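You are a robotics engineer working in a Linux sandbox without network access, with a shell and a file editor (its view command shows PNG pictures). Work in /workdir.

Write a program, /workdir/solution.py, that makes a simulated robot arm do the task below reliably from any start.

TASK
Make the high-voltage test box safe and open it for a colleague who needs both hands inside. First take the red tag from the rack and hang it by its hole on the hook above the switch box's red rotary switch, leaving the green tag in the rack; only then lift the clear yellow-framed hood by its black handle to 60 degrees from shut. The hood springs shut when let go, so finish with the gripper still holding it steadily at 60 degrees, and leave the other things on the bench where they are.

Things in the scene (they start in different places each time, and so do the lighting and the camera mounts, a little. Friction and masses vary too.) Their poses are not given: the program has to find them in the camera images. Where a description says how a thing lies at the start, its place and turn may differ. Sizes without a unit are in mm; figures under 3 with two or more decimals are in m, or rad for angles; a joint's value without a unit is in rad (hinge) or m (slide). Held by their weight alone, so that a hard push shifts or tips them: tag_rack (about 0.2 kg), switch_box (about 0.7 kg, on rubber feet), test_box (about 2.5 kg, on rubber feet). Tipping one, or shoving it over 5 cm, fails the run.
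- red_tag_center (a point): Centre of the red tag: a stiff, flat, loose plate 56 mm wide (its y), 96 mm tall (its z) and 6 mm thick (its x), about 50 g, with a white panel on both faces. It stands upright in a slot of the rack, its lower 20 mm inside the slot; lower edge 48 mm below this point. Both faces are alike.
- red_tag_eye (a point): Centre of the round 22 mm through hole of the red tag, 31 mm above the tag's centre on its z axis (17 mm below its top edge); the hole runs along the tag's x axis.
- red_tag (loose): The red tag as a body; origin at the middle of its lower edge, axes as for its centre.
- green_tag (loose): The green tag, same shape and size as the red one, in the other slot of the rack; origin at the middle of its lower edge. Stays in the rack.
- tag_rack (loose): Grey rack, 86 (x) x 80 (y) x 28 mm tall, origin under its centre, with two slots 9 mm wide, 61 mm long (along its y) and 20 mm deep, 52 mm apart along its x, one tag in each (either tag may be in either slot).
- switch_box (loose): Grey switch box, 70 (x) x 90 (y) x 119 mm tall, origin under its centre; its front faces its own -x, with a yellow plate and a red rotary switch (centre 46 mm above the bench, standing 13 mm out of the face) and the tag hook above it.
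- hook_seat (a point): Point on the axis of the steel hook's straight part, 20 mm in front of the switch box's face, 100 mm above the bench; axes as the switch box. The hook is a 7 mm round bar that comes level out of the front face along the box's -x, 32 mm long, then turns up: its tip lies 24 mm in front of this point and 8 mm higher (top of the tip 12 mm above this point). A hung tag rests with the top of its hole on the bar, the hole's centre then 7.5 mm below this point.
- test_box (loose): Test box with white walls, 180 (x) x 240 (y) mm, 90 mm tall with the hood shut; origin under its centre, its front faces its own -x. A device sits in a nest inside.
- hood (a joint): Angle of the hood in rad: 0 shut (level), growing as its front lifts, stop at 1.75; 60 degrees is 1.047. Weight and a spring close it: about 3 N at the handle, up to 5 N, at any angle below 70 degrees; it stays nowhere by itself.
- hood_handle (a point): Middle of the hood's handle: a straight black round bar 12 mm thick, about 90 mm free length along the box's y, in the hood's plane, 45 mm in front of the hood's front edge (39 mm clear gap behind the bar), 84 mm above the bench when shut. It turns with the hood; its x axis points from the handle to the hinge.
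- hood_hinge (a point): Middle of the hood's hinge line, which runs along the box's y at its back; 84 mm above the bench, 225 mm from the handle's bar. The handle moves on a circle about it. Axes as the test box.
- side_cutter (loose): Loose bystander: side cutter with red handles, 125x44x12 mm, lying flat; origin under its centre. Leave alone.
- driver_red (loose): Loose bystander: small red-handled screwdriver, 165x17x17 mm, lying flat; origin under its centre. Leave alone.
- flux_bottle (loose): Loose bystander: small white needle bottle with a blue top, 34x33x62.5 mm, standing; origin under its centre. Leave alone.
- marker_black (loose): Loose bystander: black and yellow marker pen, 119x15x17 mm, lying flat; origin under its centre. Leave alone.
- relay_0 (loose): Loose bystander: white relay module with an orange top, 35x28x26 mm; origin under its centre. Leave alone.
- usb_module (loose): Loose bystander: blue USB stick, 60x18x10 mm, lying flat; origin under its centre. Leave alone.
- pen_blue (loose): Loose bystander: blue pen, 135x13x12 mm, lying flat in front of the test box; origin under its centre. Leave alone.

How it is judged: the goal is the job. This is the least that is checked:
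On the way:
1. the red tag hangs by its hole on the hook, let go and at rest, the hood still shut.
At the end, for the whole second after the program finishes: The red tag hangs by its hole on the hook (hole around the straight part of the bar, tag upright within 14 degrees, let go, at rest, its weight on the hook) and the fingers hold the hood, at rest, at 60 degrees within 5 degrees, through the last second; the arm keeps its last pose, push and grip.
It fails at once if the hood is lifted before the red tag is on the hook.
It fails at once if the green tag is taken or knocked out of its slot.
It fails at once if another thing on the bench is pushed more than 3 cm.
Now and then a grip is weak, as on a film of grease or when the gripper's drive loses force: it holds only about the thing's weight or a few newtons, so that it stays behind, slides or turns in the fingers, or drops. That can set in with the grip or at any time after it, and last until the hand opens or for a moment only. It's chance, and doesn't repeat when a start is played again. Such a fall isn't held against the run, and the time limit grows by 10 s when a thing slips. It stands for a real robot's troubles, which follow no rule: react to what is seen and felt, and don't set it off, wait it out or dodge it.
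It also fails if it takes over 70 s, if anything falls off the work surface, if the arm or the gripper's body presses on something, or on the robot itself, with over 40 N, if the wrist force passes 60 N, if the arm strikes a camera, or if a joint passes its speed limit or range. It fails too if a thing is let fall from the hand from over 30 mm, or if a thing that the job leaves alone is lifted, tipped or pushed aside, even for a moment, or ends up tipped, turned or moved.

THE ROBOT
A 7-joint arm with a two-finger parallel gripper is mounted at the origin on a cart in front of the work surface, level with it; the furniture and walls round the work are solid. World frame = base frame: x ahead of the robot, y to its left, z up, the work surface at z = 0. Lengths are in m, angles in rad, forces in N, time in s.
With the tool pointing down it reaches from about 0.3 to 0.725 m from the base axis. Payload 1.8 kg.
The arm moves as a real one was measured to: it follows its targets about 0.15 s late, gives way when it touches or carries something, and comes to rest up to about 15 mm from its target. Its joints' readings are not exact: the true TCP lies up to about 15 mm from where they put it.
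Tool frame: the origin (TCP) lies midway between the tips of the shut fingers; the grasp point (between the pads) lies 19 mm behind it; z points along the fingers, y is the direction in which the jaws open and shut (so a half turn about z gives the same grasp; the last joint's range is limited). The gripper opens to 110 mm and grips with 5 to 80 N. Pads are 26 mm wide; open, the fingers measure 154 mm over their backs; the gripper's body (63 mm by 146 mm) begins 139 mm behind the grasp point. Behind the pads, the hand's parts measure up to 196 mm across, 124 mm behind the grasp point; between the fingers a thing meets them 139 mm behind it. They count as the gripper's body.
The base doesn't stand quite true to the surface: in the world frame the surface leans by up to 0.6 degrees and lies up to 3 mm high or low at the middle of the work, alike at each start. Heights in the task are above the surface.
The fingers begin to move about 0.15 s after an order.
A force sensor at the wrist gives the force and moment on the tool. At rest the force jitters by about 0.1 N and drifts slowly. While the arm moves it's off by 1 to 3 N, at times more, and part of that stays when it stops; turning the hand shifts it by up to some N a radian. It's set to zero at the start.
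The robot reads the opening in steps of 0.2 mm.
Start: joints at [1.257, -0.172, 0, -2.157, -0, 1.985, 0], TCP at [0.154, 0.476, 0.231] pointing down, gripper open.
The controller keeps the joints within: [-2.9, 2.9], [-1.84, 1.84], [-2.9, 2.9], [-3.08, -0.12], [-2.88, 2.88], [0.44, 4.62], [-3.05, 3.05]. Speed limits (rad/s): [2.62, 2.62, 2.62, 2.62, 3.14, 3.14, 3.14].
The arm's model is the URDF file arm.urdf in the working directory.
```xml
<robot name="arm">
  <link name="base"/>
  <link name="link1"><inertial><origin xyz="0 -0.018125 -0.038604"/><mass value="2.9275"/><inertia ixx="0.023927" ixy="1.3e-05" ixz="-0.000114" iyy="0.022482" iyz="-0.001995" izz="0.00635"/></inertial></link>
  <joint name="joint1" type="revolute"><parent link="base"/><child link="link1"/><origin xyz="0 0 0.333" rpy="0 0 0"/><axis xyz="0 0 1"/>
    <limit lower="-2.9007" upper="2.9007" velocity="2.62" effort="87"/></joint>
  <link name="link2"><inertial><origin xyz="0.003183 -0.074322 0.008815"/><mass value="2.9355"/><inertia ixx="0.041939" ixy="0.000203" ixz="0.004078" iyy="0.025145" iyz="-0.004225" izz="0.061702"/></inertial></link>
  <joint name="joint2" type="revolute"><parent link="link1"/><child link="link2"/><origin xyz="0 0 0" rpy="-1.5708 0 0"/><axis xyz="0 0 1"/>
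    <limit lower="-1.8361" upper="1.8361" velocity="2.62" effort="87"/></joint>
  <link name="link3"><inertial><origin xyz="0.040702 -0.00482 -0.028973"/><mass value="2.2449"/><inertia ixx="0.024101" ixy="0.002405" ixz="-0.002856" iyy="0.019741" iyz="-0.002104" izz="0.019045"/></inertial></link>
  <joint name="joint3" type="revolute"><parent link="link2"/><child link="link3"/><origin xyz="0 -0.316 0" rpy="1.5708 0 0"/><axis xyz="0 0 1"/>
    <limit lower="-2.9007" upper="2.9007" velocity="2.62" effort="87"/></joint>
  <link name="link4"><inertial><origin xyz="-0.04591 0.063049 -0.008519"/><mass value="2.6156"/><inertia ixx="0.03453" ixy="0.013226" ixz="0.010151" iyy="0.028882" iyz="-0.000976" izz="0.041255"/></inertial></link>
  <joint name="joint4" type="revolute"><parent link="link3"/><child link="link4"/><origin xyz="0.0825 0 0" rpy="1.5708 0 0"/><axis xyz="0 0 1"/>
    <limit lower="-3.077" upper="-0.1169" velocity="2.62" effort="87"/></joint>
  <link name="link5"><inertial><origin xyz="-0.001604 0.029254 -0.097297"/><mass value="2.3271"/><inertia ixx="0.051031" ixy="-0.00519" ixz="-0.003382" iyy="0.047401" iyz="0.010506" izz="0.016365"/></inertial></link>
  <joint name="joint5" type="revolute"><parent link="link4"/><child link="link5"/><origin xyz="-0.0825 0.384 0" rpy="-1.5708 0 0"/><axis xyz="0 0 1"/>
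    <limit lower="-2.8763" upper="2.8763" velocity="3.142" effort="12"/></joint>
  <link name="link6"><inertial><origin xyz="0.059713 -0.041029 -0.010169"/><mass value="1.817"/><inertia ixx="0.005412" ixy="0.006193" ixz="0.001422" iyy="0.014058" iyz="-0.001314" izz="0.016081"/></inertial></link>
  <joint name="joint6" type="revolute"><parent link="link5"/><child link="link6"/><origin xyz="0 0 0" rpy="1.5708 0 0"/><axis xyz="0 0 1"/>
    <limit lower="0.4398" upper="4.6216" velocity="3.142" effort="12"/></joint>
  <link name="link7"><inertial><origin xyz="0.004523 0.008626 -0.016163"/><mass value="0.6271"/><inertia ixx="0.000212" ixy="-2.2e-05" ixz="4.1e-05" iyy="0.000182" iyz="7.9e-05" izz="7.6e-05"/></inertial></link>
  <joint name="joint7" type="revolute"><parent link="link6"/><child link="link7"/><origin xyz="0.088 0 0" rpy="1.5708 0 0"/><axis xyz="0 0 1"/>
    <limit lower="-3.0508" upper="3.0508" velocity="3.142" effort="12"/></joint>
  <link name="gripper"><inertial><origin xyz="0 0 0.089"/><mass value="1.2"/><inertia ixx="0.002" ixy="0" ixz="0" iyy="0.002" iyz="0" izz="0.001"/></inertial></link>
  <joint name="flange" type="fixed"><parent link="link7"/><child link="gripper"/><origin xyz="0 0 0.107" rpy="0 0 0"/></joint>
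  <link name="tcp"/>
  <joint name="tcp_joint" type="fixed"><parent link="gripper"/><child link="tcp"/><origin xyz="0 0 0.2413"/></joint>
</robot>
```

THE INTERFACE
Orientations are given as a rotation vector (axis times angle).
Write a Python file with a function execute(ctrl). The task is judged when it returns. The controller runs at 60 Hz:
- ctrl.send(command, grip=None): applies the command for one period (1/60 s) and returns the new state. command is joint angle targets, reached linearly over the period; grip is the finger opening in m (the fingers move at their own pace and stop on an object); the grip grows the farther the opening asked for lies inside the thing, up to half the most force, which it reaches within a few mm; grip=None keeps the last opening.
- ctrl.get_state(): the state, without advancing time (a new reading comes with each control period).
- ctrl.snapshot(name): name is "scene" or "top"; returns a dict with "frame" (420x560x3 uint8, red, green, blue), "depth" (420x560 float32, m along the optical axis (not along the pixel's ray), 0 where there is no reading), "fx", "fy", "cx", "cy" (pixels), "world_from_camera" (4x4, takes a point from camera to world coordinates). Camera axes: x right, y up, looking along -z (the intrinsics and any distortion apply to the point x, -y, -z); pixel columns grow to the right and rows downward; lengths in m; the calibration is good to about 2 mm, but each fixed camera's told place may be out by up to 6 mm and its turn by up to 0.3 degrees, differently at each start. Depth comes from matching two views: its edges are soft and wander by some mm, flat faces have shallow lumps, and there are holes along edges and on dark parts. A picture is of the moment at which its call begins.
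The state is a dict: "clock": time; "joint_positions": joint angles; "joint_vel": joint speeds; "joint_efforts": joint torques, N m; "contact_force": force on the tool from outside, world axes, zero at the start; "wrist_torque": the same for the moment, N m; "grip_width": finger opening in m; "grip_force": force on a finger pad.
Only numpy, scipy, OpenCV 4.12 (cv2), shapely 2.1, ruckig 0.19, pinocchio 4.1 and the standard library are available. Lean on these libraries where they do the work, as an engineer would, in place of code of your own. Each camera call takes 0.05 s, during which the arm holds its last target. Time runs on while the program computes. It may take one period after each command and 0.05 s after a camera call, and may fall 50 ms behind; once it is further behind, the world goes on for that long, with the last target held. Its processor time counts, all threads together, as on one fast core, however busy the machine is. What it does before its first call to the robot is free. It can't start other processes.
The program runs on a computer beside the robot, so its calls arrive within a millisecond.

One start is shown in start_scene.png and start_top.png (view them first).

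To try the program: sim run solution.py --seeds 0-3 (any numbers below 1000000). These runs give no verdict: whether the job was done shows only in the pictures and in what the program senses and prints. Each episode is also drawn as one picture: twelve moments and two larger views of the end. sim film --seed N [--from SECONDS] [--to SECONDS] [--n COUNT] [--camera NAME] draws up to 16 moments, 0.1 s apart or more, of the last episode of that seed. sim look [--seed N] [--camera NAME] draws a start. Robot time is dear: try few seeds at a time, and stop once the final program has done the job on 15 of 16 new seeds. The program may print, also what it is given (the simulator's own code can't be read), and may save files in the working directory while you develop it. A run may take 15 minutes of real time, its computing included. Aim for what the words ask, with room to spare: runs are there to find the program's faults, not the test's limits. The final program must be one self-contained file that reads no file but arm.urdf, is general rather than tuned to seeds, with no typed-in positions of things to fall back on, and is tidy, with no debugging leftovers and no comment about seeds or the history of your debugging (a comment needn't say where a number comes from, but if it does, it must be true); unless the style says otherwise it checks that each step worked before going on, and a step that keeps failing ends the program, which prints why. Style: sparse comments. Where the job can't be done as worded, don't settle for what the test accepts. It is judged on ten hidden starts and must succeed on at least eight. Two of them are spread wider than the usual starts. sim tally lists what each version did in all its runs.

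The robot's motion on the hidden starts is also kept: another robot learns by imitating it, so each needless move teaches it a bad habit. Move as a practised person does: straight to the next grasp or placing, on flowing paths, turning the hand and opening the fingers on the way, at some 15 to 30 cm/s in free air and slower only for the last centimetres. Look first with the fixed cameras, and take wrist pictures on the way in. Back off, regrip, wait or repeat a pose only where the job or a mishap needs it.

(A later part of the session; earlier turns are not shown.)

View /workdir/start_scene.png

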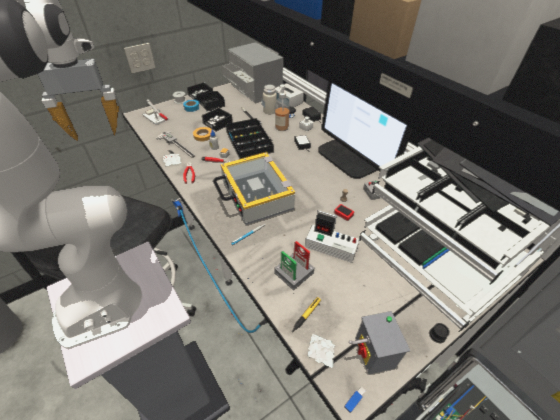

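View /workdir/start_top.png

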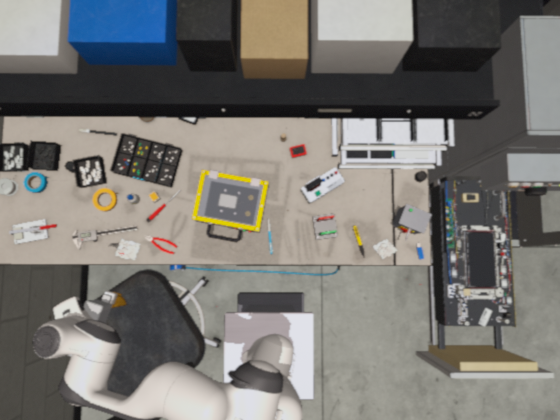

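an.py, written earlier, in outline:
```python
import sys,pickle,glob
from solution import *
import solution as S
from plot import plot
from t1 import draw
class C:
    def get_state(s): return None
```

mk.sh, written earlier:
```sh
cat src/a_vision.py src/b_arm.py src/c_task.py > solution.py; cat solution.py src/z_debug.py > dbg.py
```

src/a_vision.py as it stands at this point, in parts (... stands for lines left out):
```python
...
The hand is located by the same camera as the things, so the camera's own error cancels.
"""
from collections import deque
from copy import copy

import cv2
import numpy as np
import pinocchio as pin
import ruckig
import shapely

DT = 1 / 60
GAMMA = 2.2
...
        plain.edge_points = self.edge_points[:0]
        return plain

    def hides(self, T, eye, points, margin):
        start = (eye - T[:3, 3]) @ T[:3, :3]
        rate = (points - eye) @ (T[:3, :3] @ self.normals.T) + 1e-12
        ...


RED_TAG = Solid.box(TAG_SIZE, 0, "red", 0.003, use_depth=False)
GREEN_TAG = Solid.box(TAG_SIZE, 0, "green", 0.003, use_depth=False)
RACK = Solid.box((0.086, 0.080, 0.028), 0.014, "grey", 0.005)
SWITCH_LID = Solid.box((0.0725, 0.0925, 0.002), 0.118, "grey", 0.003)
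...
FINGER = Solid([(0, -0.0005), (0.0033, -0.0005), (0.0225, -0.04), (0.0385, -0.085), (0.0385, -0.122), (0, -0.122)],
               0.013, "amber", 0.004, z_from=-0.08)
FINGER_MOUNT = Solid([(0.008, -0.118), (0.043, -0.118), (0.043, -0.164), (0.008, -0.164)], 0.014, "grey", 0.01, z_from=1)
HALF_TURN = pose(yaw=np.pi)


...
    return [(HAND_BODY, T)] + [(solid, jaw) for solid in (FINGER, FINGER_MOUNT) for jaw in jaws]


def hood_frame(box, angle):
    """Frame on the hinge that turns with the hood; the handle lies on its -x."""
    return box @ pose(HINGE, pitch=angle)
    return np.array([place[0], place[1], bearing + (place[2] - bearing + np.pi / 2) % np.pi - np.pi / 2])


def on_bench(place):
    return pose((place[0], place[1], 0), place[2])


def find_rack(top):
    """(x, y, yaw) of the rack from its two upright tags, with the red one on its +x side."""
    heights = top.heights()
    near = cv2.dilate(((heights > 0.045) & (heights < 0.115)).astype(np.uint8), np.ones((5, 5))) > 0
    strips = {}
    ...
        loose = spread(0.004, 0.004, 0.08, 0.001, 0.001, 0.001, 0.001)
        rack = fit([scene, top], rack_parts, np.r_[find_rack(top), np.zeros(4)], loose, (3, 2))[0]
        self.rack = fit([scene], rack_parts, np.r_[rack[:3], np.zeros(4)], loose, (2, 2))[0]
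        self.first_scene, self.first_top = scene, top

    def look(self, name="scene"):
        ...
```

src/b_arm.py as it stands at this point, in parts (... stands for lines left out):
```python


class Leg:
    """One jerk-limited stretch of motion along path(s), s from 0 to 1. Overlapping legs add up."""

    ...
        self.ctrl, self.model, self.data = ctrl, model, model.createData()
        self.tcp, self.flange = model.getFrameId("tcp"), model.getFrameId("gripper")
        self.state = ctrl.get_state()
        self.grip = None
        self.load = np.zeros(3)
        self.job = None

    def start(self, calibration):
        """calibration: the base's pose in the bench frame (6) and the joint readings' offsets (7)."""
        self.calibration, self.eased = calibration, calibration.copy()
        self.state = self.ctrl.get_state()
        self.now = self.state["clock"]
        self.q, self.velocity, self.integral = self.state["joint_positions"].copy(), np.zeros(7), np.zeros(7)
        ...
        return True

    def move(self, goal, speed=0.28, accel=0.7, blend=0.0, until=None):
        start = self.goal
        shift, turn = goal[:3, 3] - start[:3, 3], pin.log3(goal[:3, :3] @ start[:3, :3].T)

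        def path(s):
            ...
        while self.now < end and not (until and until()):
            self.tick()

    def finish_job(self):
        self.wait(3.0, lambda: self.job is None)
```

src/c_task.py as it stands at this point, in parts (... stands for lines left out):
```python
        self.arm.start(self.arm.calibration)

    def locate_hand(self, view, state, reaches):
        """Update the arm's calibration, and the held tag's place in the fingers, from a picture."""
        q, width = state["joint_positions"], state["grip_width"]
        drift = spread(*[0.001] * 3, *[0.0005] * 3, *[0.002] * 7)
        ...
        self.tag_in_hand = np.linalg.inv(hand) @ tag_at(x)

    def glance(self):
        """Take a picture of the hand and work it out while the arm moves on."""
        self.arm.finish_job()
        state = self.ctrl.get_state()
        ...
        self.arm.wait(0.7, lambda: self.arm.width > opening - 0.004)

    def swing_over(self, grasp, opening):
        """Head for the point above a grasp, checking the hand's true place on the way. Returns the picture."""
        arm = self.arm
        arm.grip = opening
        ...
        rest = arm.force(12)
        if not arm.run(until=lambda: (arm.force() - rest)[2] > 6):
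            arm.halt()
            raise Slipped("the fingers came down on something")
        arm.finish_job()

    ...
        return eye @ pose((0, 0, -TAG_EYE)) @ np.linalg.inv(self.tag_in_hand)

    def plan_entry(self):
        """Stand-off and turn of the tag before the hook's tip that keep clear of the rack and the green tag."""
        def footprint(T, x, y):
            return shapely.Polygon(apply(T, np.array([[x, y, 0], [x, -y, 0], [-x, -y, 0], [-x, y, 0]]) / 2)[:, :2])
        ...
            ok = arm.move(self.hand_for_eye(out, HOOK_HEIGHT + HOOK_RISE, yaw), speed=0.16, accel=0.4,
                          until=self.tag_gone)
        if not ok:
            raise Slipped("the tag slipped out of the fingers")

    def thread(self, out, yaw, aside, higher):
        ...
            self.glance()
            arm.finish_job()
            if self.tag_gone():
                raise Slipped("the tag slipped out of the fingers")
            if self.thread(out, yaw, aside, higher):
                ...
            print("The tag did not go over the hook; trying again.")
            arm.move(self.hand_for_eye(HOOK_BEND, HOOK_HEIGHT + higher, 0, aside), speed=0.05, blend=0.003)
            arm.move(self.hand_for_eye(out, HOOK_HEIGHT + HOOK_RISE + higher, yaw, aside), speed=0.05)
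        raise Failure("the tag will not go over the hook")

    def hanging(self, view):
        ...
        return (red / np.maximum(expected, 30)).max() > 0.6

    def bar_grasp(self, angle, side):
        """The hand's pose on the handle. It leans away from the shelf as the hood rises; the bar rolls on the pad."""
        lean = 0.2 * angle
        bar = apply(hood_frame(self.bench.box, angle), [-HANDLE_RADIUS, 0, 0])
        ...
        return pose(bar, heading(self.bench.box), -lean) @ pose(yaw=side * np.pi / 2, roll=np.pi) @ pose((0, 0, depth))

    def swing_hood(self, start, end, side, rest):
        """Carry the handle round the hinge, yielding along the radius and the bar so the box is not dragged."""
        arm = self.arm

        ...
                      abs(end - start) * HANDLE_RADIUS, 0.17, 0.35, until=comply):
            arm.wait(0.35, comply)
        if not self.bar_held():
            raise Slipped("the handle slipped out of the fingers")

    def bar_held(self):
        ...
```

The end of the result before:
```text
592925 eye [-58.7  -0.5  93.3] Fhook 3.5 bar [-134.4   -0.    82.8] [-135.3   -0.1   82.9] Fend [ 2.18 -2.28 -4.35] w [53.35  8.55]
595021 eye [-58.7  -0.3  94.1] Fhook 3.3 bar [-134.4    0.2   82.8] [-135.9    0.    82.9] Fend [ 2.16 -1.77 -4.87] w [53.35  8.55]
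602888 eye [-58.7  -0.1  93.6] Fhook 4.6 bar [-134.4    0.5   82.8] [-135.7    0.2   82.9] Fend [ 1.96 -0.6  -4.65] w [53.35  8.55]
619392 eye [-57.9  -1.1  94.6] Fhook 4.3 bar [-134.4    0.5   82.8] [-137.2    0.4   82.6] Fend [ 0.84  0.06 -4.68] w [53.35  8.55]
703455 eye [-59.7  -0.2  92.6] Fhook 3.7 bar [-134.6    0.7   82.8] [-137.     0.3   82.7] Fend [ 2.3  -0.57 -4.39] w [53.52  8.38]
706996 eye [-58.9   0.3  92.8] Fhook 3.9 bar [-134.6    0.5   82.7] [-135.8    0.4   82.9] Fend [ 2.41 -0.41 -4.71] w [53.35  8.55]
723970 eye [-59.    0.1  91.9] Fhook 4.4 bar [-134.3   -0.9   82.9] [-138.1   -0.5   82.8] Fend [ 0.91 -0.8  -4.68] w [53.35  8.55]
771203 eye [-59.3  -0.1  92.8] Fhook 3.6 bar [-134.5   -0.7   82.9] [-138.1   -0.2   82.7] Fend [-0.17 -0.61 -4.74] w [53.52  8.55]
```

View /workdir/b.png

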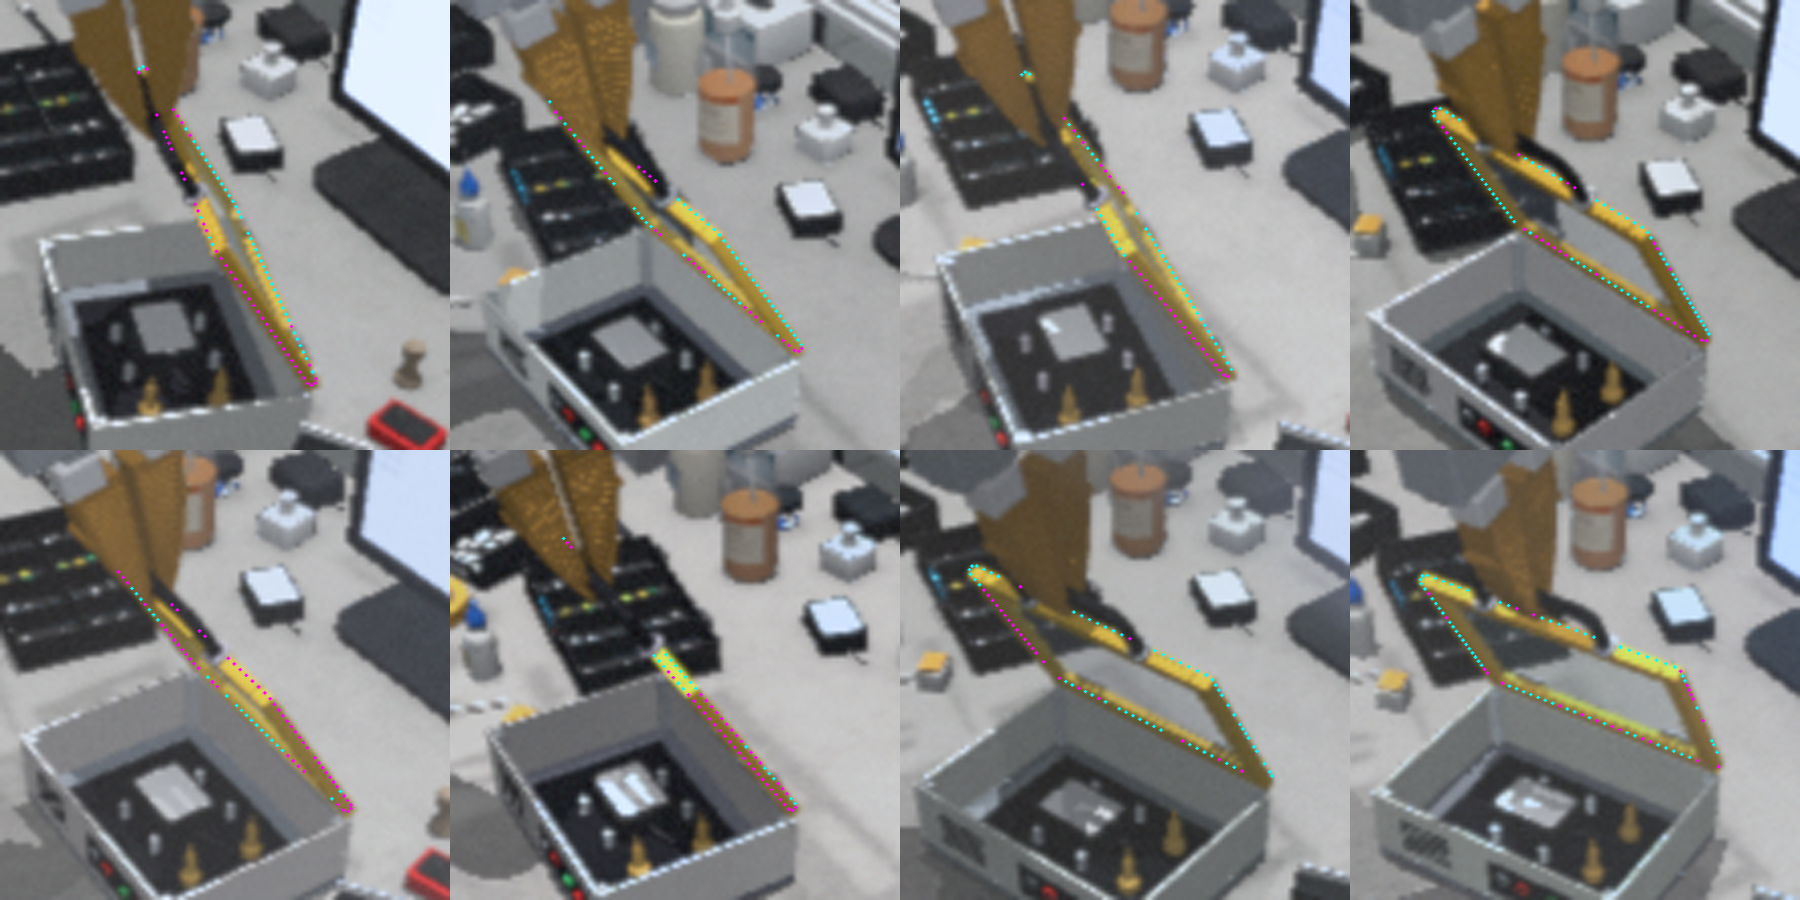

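```bash
cd /workdir; python - <<'E'
s=open('src/a_vision.py').read()
s=s.replace("import shapely\n","")
s=s.replace('''    def hides(self''','''    def distance(self, T, points):
        """How far each point lies outside the solid's planes; negative inside."""
        return ((points - T[:3, 3]) @ (T[:3, :3] @ self.normals.T) - self.offsets).max(1)

    def hides(self''')
s=s.replace('''HALF_TURN = pose''','''WRIST = Solid.box((0.15, 0.15, 0.17), -0.335, "grey", 0.05, z_from=1)
HALF_TURN = pose''')
s=s.replace('''GREEN_TAG = Solid''','''LYING_TAG = Solid.box(TAG_SIZE, 0, "red", 0.004)
GREEN_TAG = Solid''')
s=s.replace('''def hood_frame(''','''def clearance(parts, points):
    return min(solid.distance(T, points).min(initial=1.0) for solid, T in parts)


def hood_frame(''')
s=s.replace('''def on_bench(place):
    return pose((place[0], place[1], 0), place[2])
''','''def on_bench(place):
    return pose((place[0], place[1], 0), place[2])


def place_of(T):
    return np.array([T[0, 3], T[1, 3], heading(T)])
''')
a=s.index("        self.first_scene, self.first_top")
s=s[:a]+'''        self.first = {"scene": scene, "top": top}

        ground = top.points(top.depth > 0)
        ground = ground[(ground[:, 0] > 0.25) & (np.hypot(ground[:, 0], ground[:, 1]) < 1) & (ground[:, 2] > -0.01)]
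        self.floor, clutter = ground[ground[:, 2] < 0.005], ground[ground[:, 2] > 0.008]
        for solid, T in rack_parts(self.rack) + switch_parts(switch):
            clutter = clutter[solid.distance(T, clutter) > 0.012]
        self.clutter = clutter

    def look(self, name="scene"):
        return View(self.ctrl.snapshot(name), *self.setup[name])

    def eye_frame(self, out, height, yaw=0.0, aside=0.0):
        """The tag's pose, upright, with its hole this far out from the switch box's face."""
        return self.switch @ pose((-SWITCH_SIZE[0] / 2 - out, aside, height - TAG_EYE), yaw)

    def fixtures(self):
        return rack_parts(self.rack)[1:] + switch_parts(place_of(self.switch))

    def obstacles(self, centre, radius):
        """Points on everything but the red tag, near a place."""
        hook = [(-SWITCH_SIZE[0] / 2 - out, y, HOOK_HEIGHT + HOOK_RISE)
                for out in np.linspace(0, HOOK_TIP, 8) for y in (-0.0035, 0.0035)]
        points = np.vstack([self.clutter, apply(self.switch, hook)]
                           + [apply(T, solid.edge_points) for solid, T in self.fixtures()])
        return points[np.linalg.norm(points[:, :2] - centre[:2], axis=1) < radius]

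    def is_bare(self, centre, radius):
        floor = np.linalg.norm(self.floor[:, :2] - centre[:2], axis=1) < radius
        pixel = self.first["top"].eye[2] / self.first["top"].focal[0]
        return floor.sum() * pixel ** 2 > 0.9 * np.pi * radius ** 2 and not len(self.obstacles(centre, radius))

    def relocate(self, view, screens):
        """Follow any small shift of the rack and the two boxes after a mishap."""
        screens = [(solid.screen(), T) for solid, T in screens]

        def refit(model, place):
            x, _, support = fit([view], lambda x: model(x) + screens, place, spread(0.004, 0.004, 0.05), (4, 3, 2))
            return x if support[0, 0] > max(25, 0.6 * support[0, 1]) else place

        self.switch = on_bench(refit(switch_parts, place_of(self.switch)))
        self.box = on_bench(refit(shut_hood_parts, place_of(self.box)))
        self.rack[:3] = refit(lambda x: rack_parts(np.r_[x, self.rack[3:]])[1:], self.rack[:3])

    def tag_hangs(self, view, screens=()):
        options = [self.eye_frame(out, HOOK_HEIGHT - 0.0075, yaw)
                   for out in np.arange(0.014, 0.034, 0.003) for yaw in (-0.25, 0, 0.25)]
        expected, red = red_cover(view, options, [*self.fixtures(), *screens])
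        return (red / np.maximum(expected, 30)).max() > 0.62

    def racked_tag(self, view, screens):
        """The red tag's pose if it stands in its slot, where it may lean, else None."""
        foot = rack_parts(self.rack)[0][1] @ pose((0, 0, -TAG_SIZE[2] / 2))
        screens = [(solid.screen(), T) for solid, T in self.fixtures() + screens]

        def tag_at(x):
            return foot @ pose((0, x[0], 0), pitch=x[1]) @ pose((0, 0, TAG_SIZE[2] / 2))

        leans = [(0, lean) for lean in np.linspace(-0.16, 0.16, 9)]
        expected, red = red_cover(view, [tag_at(x) for x in leans], screens)
        share = red / np.maximum(expected, 30)
        if share.max() < 0.62:
            return None
        return tag_at(fit([view], lambda x: [(RED_TAG, tag_at(x))] + screens, leans[share.argmax()],
                          spread(0.002, 0.05), (3, 2))[0])

    def fallen_tag(self):
        """The red tag's pose wherever it has come to lie, found from the red that is new in the pictures."""
        views, patches = [self.look(name) for name in self.first], []
        for view, before in zip(views, self.first.values()):
            old = (colour_match(before.rgb, "red") > 0.2).astype(np.uint8)
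            hull = cv2.convexHull(before.project(apply(rack_parts(self.rack)[0][1], RED_TAG.corners))[0].astype(np.int32))
            cv2.polylines(cv2.fillConvexPoly(old, hull, 0), [hull], True, 0, 5)
            new = (colour_match(view.rgb, "red") > 0.5) & (cv2.dilate(old, np.ones((3, 3))) == 0)
            groups = blobs(cv2.dilate(new.astype(np.uint8), np.ones((7, 7))), 120)
            if groups:
                pixels = np.argwhere(max(groups, key=lambda group: new[group].sum()) & new)[:, ::-1]
                inside = cv2.fillConvexPoly(np.zeros_like(old), cv2.convexHull(pixels.astype(np.int32)), 1)
                patches.append(view.points(cv2.erode(inside, np.ones((3, 3))) > 0))
        points = max(patches, key=len, default=[])
        if len(points) < 30:
            raise Failure("cannot find the red tag after it slipped")
        on_plane = points
        for _ in range(4):
            centre = on_plane.mean(0)
            normal = np.linalg.eigh(np.cov(on_plane.T))[1][:, 0]
            off = abs((points - centre) @ normal)
            on_plane = points[off <= np.percentile(off, 70)]
        normal *= -np.sign(normal[2])
        centre = centre + normal * TAG_SIZE[0] / 2
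        flat = normal[2] < -0.985 and centre[2] < 0.007
        if flat:
            normal, centre[2] = -UP, TAG_SIZE[0] / 2
        plane = pose(centre, np.arctan2(normal[1], normal[0]), -np.arcsin(normal[2]))

        screens = [(solid.screen(), T) for solid, T in self.fixtures()]
        tag = plane
        for turns, shifts in ((np.arange(24) * np.pi / 12, np.arange(-3, 4) * 0.007),
                              (np.arange(-2, 3) * 0.07, np.arange(-2, 3) * 0.002)):
            options = [tag @ pose((0, y, z), roll=turn) for turn in turns for y in shifts for z in shifts]
            covers = [red_cover(view, options, screens[1:]) for view in views]
            tag = options[np.argmax(sum(red - 0.4 * expected for expected, red in covers))]
        tilt, rise = (0.005, 0.0003) if flat else (0.1, 0.003)
        tag = tag @ nudge(fit(views[:1], lambda x: [(LYING_TAG, tag @ nudge(x))] + screens, np.zeros(6),
                              spread(rise, 0.003, 0.003, 0.06, tilt, tilt), (3, 2, 2))[0])
        expected, red = np.sum([red_cover(view, [tag], screens) for view in views], 0)[:, 0]
        if red < 0.5 * max(expected, 40):
            raise Failure("cannot make out how the fallen red tag lies")
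        return tag

    def hood_angle(self, view):
        """The hood's angle from its yellow frame, or None if that is not to be seen."""
        side = np.sign(apply(np.linalg.inv(self.box), view.eye)[1])
        bar = np.c_[np.linspace(-0.172, -0.05, 20), np.full(20, side * 0.114), np.zeros(20)]
        angles = np.radians(np.arange(0, 90, 0.5))
        uv = view.project(np.array([apply(hood_frame(self.box, angle), bar) for angle in angles]))[0]
        match = colour_match(view.colour_at(uv), "yellow").mean(1)
        if match.max() < 0.3:
            return None
        near = abs(angles - angles[match.argmax()]) < 0.1
        return np.average(angles[near], weights=np.maximum(match[near] - 0.5 * match.max(), 0))
'''
open('src/a_vision.py','w').write(s)

s=open('src/b_arm.py').read()
s=s.replace('''class Leg:''','''def straight(start, goal):
    """The direct path between two poses, with its length and its angle."""
    shift, turn = goal[:3, 3] - start[:3, 3], pin.log3(goal[:3, :3] @ start[:3, :3].T)

    def path(s):
        T = shifted(start, s * shift)
        T[:3, :3] = pin.exp3(s * turn) @ start[:3, :3]
        return T

    return path, np.linalg.norm(shift), np.linalg.norm(turn)


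class Leg:''')
a=s.index("        start = self.goal\n");b=s.index("    def halt")
s=s[:a]+'''        path, length, angle = straight(self.goal, goal)
        return self.follow(path, max(length, angle * (0.04 + 0.5 * speed)), speed, accel, blend, until)

    def can_reach(self, *goals):
        """Whether the arm can pass through these poses in turn, well inside its range."""
        q, start = self.q, self.goal
        for goal in goals:
            path, length, angle = straight(start, goal)
            for s in np.linspace(0, 1, int(length / 0.03 + angle / 0.12) + 2)[1:]:
                before, q = q, self.inverse(path(s), q, self.calibration, 3)
                missed = abs(self.forward(q, self.calibration) - path(s)).max() > 0.002
                if missed or abs(q - before).max() > 0.3 or not -2.9 < q[3] < -0.6:
                    return False
            start = goal
        return True

'''+s[b:]
s=s.replace('''    def finish_job(self):
        self.wait(3.0, lambda: self.job is None)''','''    def finish_job(self):
        while self.job is not None:
            self.tick()''')
open('src/b_arm.py','w').write(s)
E
cat > src/c_task.py <<'E'


class Mishap(Exception):
    """A step went wrong in a way that is worth another try."""


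class Task:
    ATTEMPTS = 5
    CLEAR_HEIGHT = 0.145
    CARRY_HEIGHT = 0.185  # of the tag's centre
    SEAT = 0.023  # where the tag is let go, from the switch box's face
    BAR_OPENING = 0.036
    BAR_DEPTH = 0.026  # handle's bar behind the fingertips
    BAR_RADIUS = 0.006
    HOOD_FORCE = 4.0
    FIRM_GRIP = 20.0

    def __init__(self, ctrl, model):
        self.ctrl = ctrl
        self.arm = Arm(ctrl, model)
        self.bench = Bench(ctrl)
        self.tag_in_hand = None
        self.cov = spread(*[0.005] * 3, *[0.004] * 3, *[0.008] * 7)
        self.arm.calibration = np.r_[self.bench.base_guess, np.zeros(7)]
        finish(self.locate_hand(self.bench.first["scene"], self.arm.state, (7, 5, 3, 2)))
        self.arm.start()

    # Seeing the hand

    def locate_hand(self, view, state, reaches):
        """Update the arm's calibration, and the held tag's place in the fingers, from a picture."""
        q, width = state["joint_positions"], state["grip_width"]
        drift = spread(*[0.001] * 3, *[0.0005] * 3, *[0.002] * 7)
        x, cov, support = yield from fit_steps([view], lambda x: hand_parts(self.arm.forward(q, x), width),
                                               self.arm.calibration, self.cov + drift, reaches)
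        if support[:, 0].sum() > max(25, 0.35 * support[:, 1].sum()):
            self.arm.calibration, self.cov = x, cov
        if self.tag_in_hand is not None:
            yield from self.locate_held_tag(view, self.arm.forward(q, self.arm.calibration), width)

    def locate_held_tag(self, view, hand, width):
        """Between the jaws the tag can only slide and turn about their axis."""
        screens = [(solid.screen(), T) for solid, T in hand_parts(hand, width)]
        held = self.tag_in_hand
        pivot = np.array([held[0, 3], 0, -PAD_CENTRE])

        def tag_at(x):
            return hand @ pose(pivot + [x[0], 0, x[1]], pitch=x[2]) @ pose(-pivot) @ held

        guesses, scores = [], []
        for turn in (0, -0.12, 0.12, -0.25, 0.25, -0.45, 0.45):
            row = [(0, slide, turn) for slide in (0, 0.004, 0.008, 0.012, 0.017, 0.022, 0.027, 0.033, 0.04)]
            expected, red = red_cover(view, [tag_at(x) for x in row], screens)
            guesses += row
            scores += list(red - 0.4 * expected - 6 * abs(turn))
            yield
        best = np.argmax(scores)
        if scores[best] < scores[0] + max(2.5, 0.15 * scores[best]):
            best = 0
        x, _, _ = yield from fit_steps([view], lambda x: [(RED_TAG, tag_at(x))] + screens, guesses[best],
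                                       spread(0.002, 0.003 if best else 0.0015, 0.05), (3, 2))
        if self.tag_in_hand is not None:
            self.tag_in_hand = np.linalg.inv(hand) @ tag_at(x)

    def glance(self):
        """Take a picture of the hand and work it out while the arm moves on."""
        self.arm.finish_job()
        state = self.ctrl.get_state()
        view = self.bench.look()
        self.arm.job = self.locate_hand(view, state, (4, 2, 2))
        return view

    # Steps common to the tag and the handle

    def close(self, size):
        """Close gently on a thing of this width. True if the grip is firm."""
        arm = self.arm
        while arm.grip > size - 0.006:
            arm.grip -= 0.11 * DT
            arm.tick()
        arm.grip = max(size - 0.012, 0)
        arm.wait(0.4, lambda: arm.state["grip_force"] > self.FIRM_GRIP)
        arm.wait(0.03)
        return arm.state["grip_force"] > self.FIRM_GRIP and abs(arm.width - size) < 0.008

    def release(self, opening):
        self.tag_in_hand = None
        self.arm.grip = opening
        self.arm.wait(0.5, lambda: self.arm.width > opening - 0.006)

    def at_height(self, T, height):
        return shifted(T, UP * (height - T[2, 3]))

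    def rise(self, blend=0.03):
        arm = self.arm
        if arm.goal[2, 3] < self.CLEAR_HEIGHT:
            arm.move(self.at_height(arm.goal, self.CLEAR_HEIGHT + 0.01), speed=0.22, blend=blend)

    def swing_over(self, grasp, opening):
        """Head for the point above a grasp, checking the hand's true place on the way. Returns the picture."""
        arm = self.arm
        arm.move(self.at_height(grasp, self.CLEAR_HEIGHT), until=lambda: arm.hand()[2, 3] > 0.13)
        arm.grip = opening
        arm.run(0.2)
        return self.glance()

    def come_down(self, grasp, onto_bench=False):
        arm = self.arm
        arm.run(0.025)
        arm.finish_job()
        rest = arm.force(12)
        arm.move(shifted(grasp, UP * 0.006 * onto_bench), speed=0.16, accel=0.45, blend=0.06)
        self.glance()
        if not arm.run(0.001, until=lambda: (arm.force() - rest)[2] > 6):
            raise Mishap("the fingers came down on something")
        arm.finish_job()
        if onto_bench:
            arm.wait(0.2)
            self.touch_down(shifted(grasp, -UP * 0.004))

    def touch_down(self, limit):
        """Go down slowly until a touch is felt or the limit is reached."""
        arm = self.arm
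        rest = arm.force(12)
        if not arm.move(limit, speed=0.016, accel=0.2, until=lambda: (arm.force() - rest)[2] > 1.3):
            arm.halt()
            arm.give_way(UP * 0.002)

    def back_off(self, opening):
        arm = self.arm
        arm.halt()
        arm.job, arm.load = None, np.zeros(3)
        self.release(opening)
        self.rise(blend=0)
        arm.wait(0.3)
        view, screens = self.bench.look(), hand_parts(arm.hand(), arm.width)
        self.bench.relocate(view, screens)
        return view, screens

    # The tag

    def grip_tag(self, grasp, opening, tag, onto_bench=False):
        arm = self.arm
        self.swing_over(grasp, opening)
        self.come_down(grasp, onto_bench)
        if not self.close(TAG_SIZE[1]):
            raise Mishap("no firm grip on the tag")
        held = np.linalg.inv(arm.hand()) @ tag
        side = np.sign(held[1, 1])  # the jaws centre the tag and square it to their axis
        held[:3, 1] = 0, side, 0
        held[:3, 2] = unit(held[:3, 2] * [1, 0, 1])
        held[:3, 0] = np.cross(held[:3, 1], held[:3, 2])
        held[1, 3] = 0
        self.tag_in_hand = held

    def take_from_rack(self, tag):
        """Grip the tag from above by its edges, which leaves its hole free."""
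        if np.cos(heading(tag) - heading(self.bench.switch)) < 0:
            tag = tag @ HALF_TURN
        obstacles = self.bench.obstacles(tag[:3, 3], 0.12)
        options = []
        for depth, opening in ((0.046, 0.076), (0.046, 0.068), (0.036, 0.068), (0.026, 0.066)):
            grasp = tag @ pose((0, 0, TAG_SIZE[2] / 2 - depth), roll=np.pi)
            options.append((min(clearance(hand_parts(grasp, opening), obstacles), 0.006), grasp, opening))
        _, grasp, opening = max(options, key=lambda option: option[0])
        self.grip_tag(grasp, opening, tag)

    def lying_grasps(self, tag, slants):
        """Free edge grasps of a fallen tag, the hand slanting from its top edge towards its upper face."""
        obstacles = self.bench.obstacles(tag[:3, 3], 0.4)
        for slant in slants:
            for z in (0.008, 0.03, -0.015):
                grasp = tag @ pose((0, 0, z), pitch=-slant) @ pose(roll=np.pi)
                tips = apply(grasp, [(x, y, 0) for x in (-0.013, 0.013) for y in (-0.037, 0.037)])
                if grasp[2, 2] > -0.55:
                    break
                depth = min((tips[:, 2].min() - 0.001) / -grasp[2, 2], 0.02)
                grasp = grasp @ pose((0, 0, depth))
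                parts = hand_parts(grasp, 0.07) + [(WRIST, grasp)]
                if depth > -0.009 and all(clearance(parts, obstacles - UP * lift) > 0.003
                                          for lift in np.arange(0, 0.13, 0.012)):
                    yield grasp, depth < 0.02
                    yield grasp @ HALF_TURN, depth < 0.02
                    break

    def grasp_for_hanging(self, tag):
        upright = np.arccos(np.clip(tag[2, 2], -1, 1))
        for grasp, low in self.lying_grasps(tag, [min(slant, upright) for slant in (0.8, 0.95, 0.65)]):
            hung = [self.bench.eye_frame(0.058, height) @ np.linalg.inv(tag) @ grasp
                    for height in (self.CARRY_HEIGHT + TAG_EYE, HOOK_HEIGHT)]
            above = self.at_height(grasp, self.CARRY_HEIGHT)
            if self.arm.can_reach(above, grasp, above, *hung):
                return grasp, low
        return None

    def take_fallen(self, tag):
        """Pick the tag up so that it can be hung, first moving it to a freer spot if it has to be."""
        plan = self.grasp_for_hanging(tag)
        if plan is None:
            self.lay_down_better(tag)
            tag = self.look_for_fallen_tag()
            plan = self.grasp_for_hanging(tag)
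        if plan is None:
            raise Failure("the fallen red tag cannot be gripped for hanging")
        self.grip_tag(plan[0], 0.07, tag, plan[1])

    def lay_down_better(self, tag):
        arm = self.arm
        upright = np.arccos(np.clip(tag[2, 2], -1, 1))
        grasps = list(self.lying_grasps(tag, [upright + lean for lean in (0, -0.3, 0.3)]))
        offsets = sorted(np.mgrid[-6:7, -12:13].reshape(2, -1).T * 0.03, key=np.linalg.norm)
        spots = (spot for spot in tag[:2, 3] + offsets if np.hypot(*spot) < 0.65 and self.bench.is_bare(spot, 0.06))
        for spot in islice(spots, 12 if grasps else 0):
            for turn in (0.8, -0.8, 1.5, -1.5):
                laid = pose((*spot, TAG_SIZE[0] / 2), np.arctan2(spot[1], spot[0]) + np.pi + turn, np.pi / 2)
                if self.grasp_for_hanging(laid) is None:
                    continue
                for grasp, low in grasps:
                    put = laid @ np.linalg.inv(tag) @ grasp
                    above = [self.at_height(T, self.CLEAR_HEIGHT) for T in (grasp, put)]
                    if arm.can_reach(above[0], grasp, *above, put):
                        self.grip_tag(grasp, 0.07, tag, low)
                        self.rise()
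                        arm.move(above[1], blend=0.02)
                        arm.move(shifted(put, UP * 0.008), speed=0.16, accel=0.45)
                        arm.wait(0.2)
                        self.touch_down(shifted(put, -UP * 0.005))
                        self.release(0.07)
                        self.rise()
                        return
        raise Failure("the fallen red tag lies where the fingers cannot get at it")

    def look_for_fallen_tag(self):
        """Take the hand out of the cameras' way, upright, and find the tag."""
        arm = self.arm
        bar = self.bar_grasp(0, 1)[:3, 3]
        aside = pose((bar[0], bar[1], 0.22), np.arctan2(bar[1], bar[0]), roll=np.pi)
        if not arm.can_reach(aside):
            arm.move(straight(arm.goal, aside)[0](0.5) @ pose(yaw=-arm.q[6] / 2), blend=0.05)
        arm.move(aside)
        return self.bench.fallen_tag()

    def tag_gone(self):
        return self.arm.width < TAG_SIZE[1] - 0.008

    def hand_for_eye(self, *where):
        return self.bench.eye_frame(*where) @ np.linalg.inv(self.tag_in_hand)

    def plan_entry(self):
        """Stand-off and turn of the tag before the hook's tip that keep clear of the rack and the green tag."""
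        points = np.vstack([apply(T, solid.edge_points) for solid, T in rack_parts(self.bench.rack)[1:]])
        options = []
        for out, yaw in [(0.058, 0)] + [(0.056, yaw) for yaw in np.arange(-4, 5) * 0.11]:
            hand = self.hand_for_eye(out, HOOK_HEIGHT + HOOK_RISE - 0.004, yaw)
            parts = hand_parts(hand, self.arm.width)[1:3] + [(RED_TAG, hand @ self.tag_in_hand)]
            options.append((min(clearance(parts, points), 0.007) - 0.005 * abs(yaw), out, yaw))
        return max(options)[1:]

    def carry_to_hook(self):
        """Lift the tag and bring it down before the hook's tip. False if it shifted in the fingers on the way."""
        arm, planned = self.arm, self.tag_in_hand

        def upset():
            return self.tag_gone() or np.linalg.norm((self.tag_in_hand - planned)[:3, 3]) > 0.007

        lift = self.CARRY_HEIGHT - (arm.goal @ planned)[2, 3]
        if not arm.move(shifted(arm.goal, UP * lift), speed=0.22, accel=0.6, blend=0.035, until=upset):
            return False
        self.entry = out, yaw = self.plan_entry()
        self.glance()
        if not arm.move(self.hand_for_eye(out + 0.002, self.CARRY_HEIGHT + TAG_EYE, yaw), accel=0.6,
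                        blend=0.015, until=upset):
            return False
        self.glance()
        return arm.move(self.hand_for_eye(out, HOOK_HEIGHT + HOOK_RISE, yaw), speed=0.17, accel=0.45,
                        blend=0.008, until=upset)

    def thread(self, aside, higher):
        """Slide the hole over the hook and let the tag down on it. Backs out, False, if it meets the hook's tip."""
        arm = self.arm
        out, yaw = self.entry
        inward, sideways = self.bench.switch[:3, :2].T
        way = [self.hand_for_eye(at, HOOK_HEIGHT + rise + higher, yaw * share, aside) for at, rise, share in
               ((out, HOOK_RISE, 1), (HOOK_TIP - 0.001, HOOK_RISE - 0.001, 0.7),
                (HOOK_BEND - 0.002, 0.001, 0.3), (self.SEAT, -0.002, 0))]
        if np.linalg.norm(way[0][:3, 3] - arm.goal[:3, 3]) > 0.003:
            arm.move(way[0], speed=0.08, accel=0.4)
            arm.wait(0.2)
        rest = arm.force(6)

        def blocked():
            push = arm.force() - rest
            for axis in (sideways, UP):
                arm.give_way(axis * (push @ axis - np.clip(push @ axis, -1.2, 1.2)) * 0.006 * DT)
            return -push @ inward > 1.5 or self.tag_gone()

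        for k in (1, 2, 3):
            if not arm.move(way[k], speed=0.04, accel=0.25, blend=0.004, until=blocked):
                if self.tag_gone():
                    raise Mishap("the tag slipped out of the fingers")
                arm.halt()
                for goal in way[k - 1::-1]:
                    arm.move(goal, speed=0.05, accel=0.4)
                return False
        self.touch_down(self.hand_for_eye(self.SEAT, HOOK_HEIGHT - 0.013 + min(higher, 0), 0, aside))
        return True

    def hang(self):
        arm = self.arm
        for _ in range(self.ATTEMPTS):
            if self.carry_to_hook():
                break
            if self.tag_gone():
                raise Mishap("the tag slipped out of the fingers")
            print("The tag shifted in the fingers; allowing for it.")
            arm.halt()
        else:
            raise Failure("the tag keeps shifting in the fingers")
        for attempt, offset in enumerate(((0, 0), (0, 0), (0, 0.007), (0.007, 0), (-0.007, 0), (0, -0.007))):
            view = self.glance()
            arm.finish_job()
            if attempt:
                self.bench.relocate(view, hand_parts(arm.hand(), arm.width))
            if self.tag_gone():
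                raise Mishap("the tag slipped out of the fingers")
            if self.thread(*offset):
                self.release(0.07)
                return
            print("The tag met the hook's tip; trying again.")
        raise Failure("the tag will not go over the hook")

    def hang_red_tag(self):
        """Ends with the tag seen hanging and the hand on its way to the hood's handle."""
        racked, hangs = rack_parts(self.bench.rack)[0][1], False
        for _ in range(self.ATTEMPTS):
            try:
                if not hangs:
                    if racked is not None:
                        self.take_from_rack(racked)
                    else:
                        self.take_fallen(self.look_for_fallen_tag())
                    self.hang()
                    self.rise()
                self.choose_side()
                if self.bench.tag_hangs(self.swing_over(self.bar_grasp(0, self.side), self.BAR_OPENING)):
                    return
                raise Mishap("the tag is not on the hook")
            except Mishap as mishap:
                print(f"Mishap: {mishap}.")
                view, screens = self.back_off(0.07)
                hangs, racked = self.bench.tag_hangs(view, screens), self.bench.racked_tag(view, screens)
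        raise Failure("could not hang the red tag")

    # The hood

    def bar_grasp(self, angle, side):
        """The hand's pose on the handle. It leans away from the shelf as the hood rises; the bar rolls on the pad."""
        lean = 0.2 * angle
        bar = apply(hood_frame(self.bench.box, angle), [-HANDLE_RADIUS, 0, 0])
        depth = self.BAR_DEPTH - self.BAR_RADIUS * (angle + lean)
        return pose(bar, heading(self.bench.box), -lean) @ pose(yaw=side * np.pi / 2, roll=np.pi) @ pose((0, 0, depth))

    def choose_side(self):
        """Of the two ways round to grip the handle, the one that keeps the last joint nearer its middle."""
        arm = self.arm

        def last_joint(side):
            grasp = self.bar_grasp(0, side)
            turn = pin.log3(grasp[:3, :3] @ arm.goal[:3, :3].T)[2]
            return abs(arm.q[6] + np.arctan2(grasp[1, 3], grasp[0, 3]) - arm.q[0] - turn - 0.3 * arm.q[6])

        self.side = min((1, -1), key=last_joint)

    def swing_hood(self, start, end, rest):
        """Carry the handle round the hinge, yielding along the radius and the bar so the box is not dragged."""
        arm = self.arm
        to_hinge = np.linalg.inv(hood_frame(self.bench.box, 0))

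        def comply():
            x, _, z = apply(to_hinge @ arm.hand(), [0, 0, -PAD_CENTRE])
            radial, along, lifting = hood_frame(self.bench.box, np.arctan2(z, -x))[:3, :3].T
            arm.load += 0.15 * (-self.HOOD_FORCE * lifting - arm.load)
            for axis in (radial, along):
                push = (arm.force() - rest) @ axis
                arm.give_way(axis * (push - np.clip(push, -2, 2)) * 0.003 * DT)
            if arm.width < 0.004:
                raise Mishap("the handle slipped out of the fingers")

        offset = arm.goal[:3, 3] - self.bar_grasp(start, self.side)[:3, 3]
        arm.follow(lambda s: shifted(self.bar_grasp(start + s * (end - start), self.side), offset),
                   abs(end - start) * HANDLE_RADIUS, 0.17, 0.35, until=comply)
        arm.wait(0.35, comply)

    def lift_hood(self):
        arm = self.arm
        self.come_down(self.bar_grasp(0, self.side))
        rest = arm.force(4)
        if not self.close(2 * self.BAR_RADIUS):
            raise Mishap("no firm grip on the handle")
        angle = 0.0
        for _ in range(3):
            self.swing_hood(angle, HOOD_GOAL, rest)
            angle = self.bench.hood_angle(self.bench.look())
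            arm.tick()
            if angle is None:
                raise Failure("holding the handle, but cannot see the hood's angle")
            bar = apply(np.linalg.inv(arm.hand()) @ hood_frame(self.bench.box, angle), [-HANDLE_RADIUS, 0, 0])
            if np.linalg.norm(bar) > 0.06 or arm.width < 0.004:
                raise Mishap("the hood did not come with the hand")
            if arm.state["grip_force"] < self.FIRM_GRIP or bar[2] > -0.005:
                self.swing_hood(angle, 0, rest)
                raise Mishap("the grip on the handle is not safe to hold")
            if abs(angle - HOOD_GOAL) < np.radians(2.5):
                return angle
        raise Failure("the hood will not settle at 60 degrees")

    def hold_hood_open(self):
        for _ in range(self.ATTEMPTS):
            try:
                return self.lift_hood()
            except Mishap as mishap:
                print(f"Mishap: {mishap}.")
                self.back_off(self.BAR_OPENING)
                if not self.bench.tag_hangs(self.swing_over(self.bar_grasp(0, self.side), self.BAR_OPENING)):
                    raise Failure("the red tag is no longer on the hook, so the hood stays shut")
        raise Failure("could not keep hold of the hood's handle")


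def execute(ctrl):
    model = pin.buildModelFromUrdf("arm.urdf")
    try:
        task = Task(ctrl, model)
        task.hang_red_tag()
        angle = task.hold_hood_open()
        print(f"Done: the red tag hangs on the hook and the hood is held at {np.degrees(angle):.1f} degrees.")
    except Failure as failure:
        print(f"Stopped: {failure}.")
E
python - <<'E'
s=open('/workdir/src/a_vision.py').read()
s=s.replace("from copy import copy\n","from copy import copy\nfrom itertools import islice\n");open('/workdir/src/a_vision.py','w').write(s)
s=open('/workdir/src/b_arm.py').read()
s=s.replace('''    def start(self, calibration):
        """calibration: the base's pose in the bench frame (6) and the joint readings' offsets (7)."""
        self.calibration, self.eased = calibration, calibration.copy()
''','''    def start(self):
        self.eased = self.calibration.copy()
''').replace("        self.grip = None\n","        self.calibration = np.zeros(13)  # the base's pose in the bench frame, then the joint readings' offsets\n        self.grip = None\n")
open('/workdir/src/b_arm.py','w').write(s)
E
sh mk.sh; cat > t6.py <<'E'
from an import *
import time
for f in sorted(glob.glob('data/r_*')):
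    L=pickle.load(open(f,'rb'));sh=L['shots']
    class C:
        def snapshot(s,n): return sh[n=='top'][2]
    t=time.process_time();b=Bench(C());t=time.process_time()-t
    V=[View(s[2],*b.setup['scene']) for s in sh if s[0]=='scene']
    def share(view):
        options = [b.eye_frame(out, HOOK_HEIGHT - 0.0075, yaw) for out in np.arange(0.014, 0.034, 0.003) for yaw in (-0.25, 0, 0.25)]
        e,r=red_cover(view, options,b.fixtures());return round((r/np.maximum(e,30)).max(),2)
    e,r=red_cover(V[0],[rack_parts(b.rack)[0][1]],b.fixtures())
    print('%.2f'%t,np.degrees([b.hood_angle(V[0]),b.hood_angle(V[-1])]),share(V[0]),share(V[-3]),r/e,b.racked_tag(V[0],[]) is not None,b.racked_tag(V[-1],[]) is not None,len(b.clutter))
E
export OMP_NUM_THREADS=1 OPENBLAS_NUM_THREADS=1; python t6.py
```

```text
0.54 [ 1.74 58.9 ] 0.3 0.74 [0.71] True False 71436
0.44 [ 1.96 59.78] 0.28 0.8 [0.78] True False 68194
0.40 [ 2.3  57.88] 0.29 0.86 [0.94] True False 68088
0.37 [ 1.86 63.14] 0.28 0.75 [0.65] True False 71363
0.38 [ 2.33 59.65] 0.3 0.88 [0.75] True False 68629
0.34 [ 2.07 57.62] 0.27 0.77 [0.78] True False 67622
0.37 [ 1.87 59.5 ] 0.29 0.76 [0.7] True False 68753
0.38 [ 2.68 46.06] 0.29 0.76 [0.7] True False 67708
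0.41 [ 3.43 43.36] 0.29 0.75 [0.68] True False 67621
```

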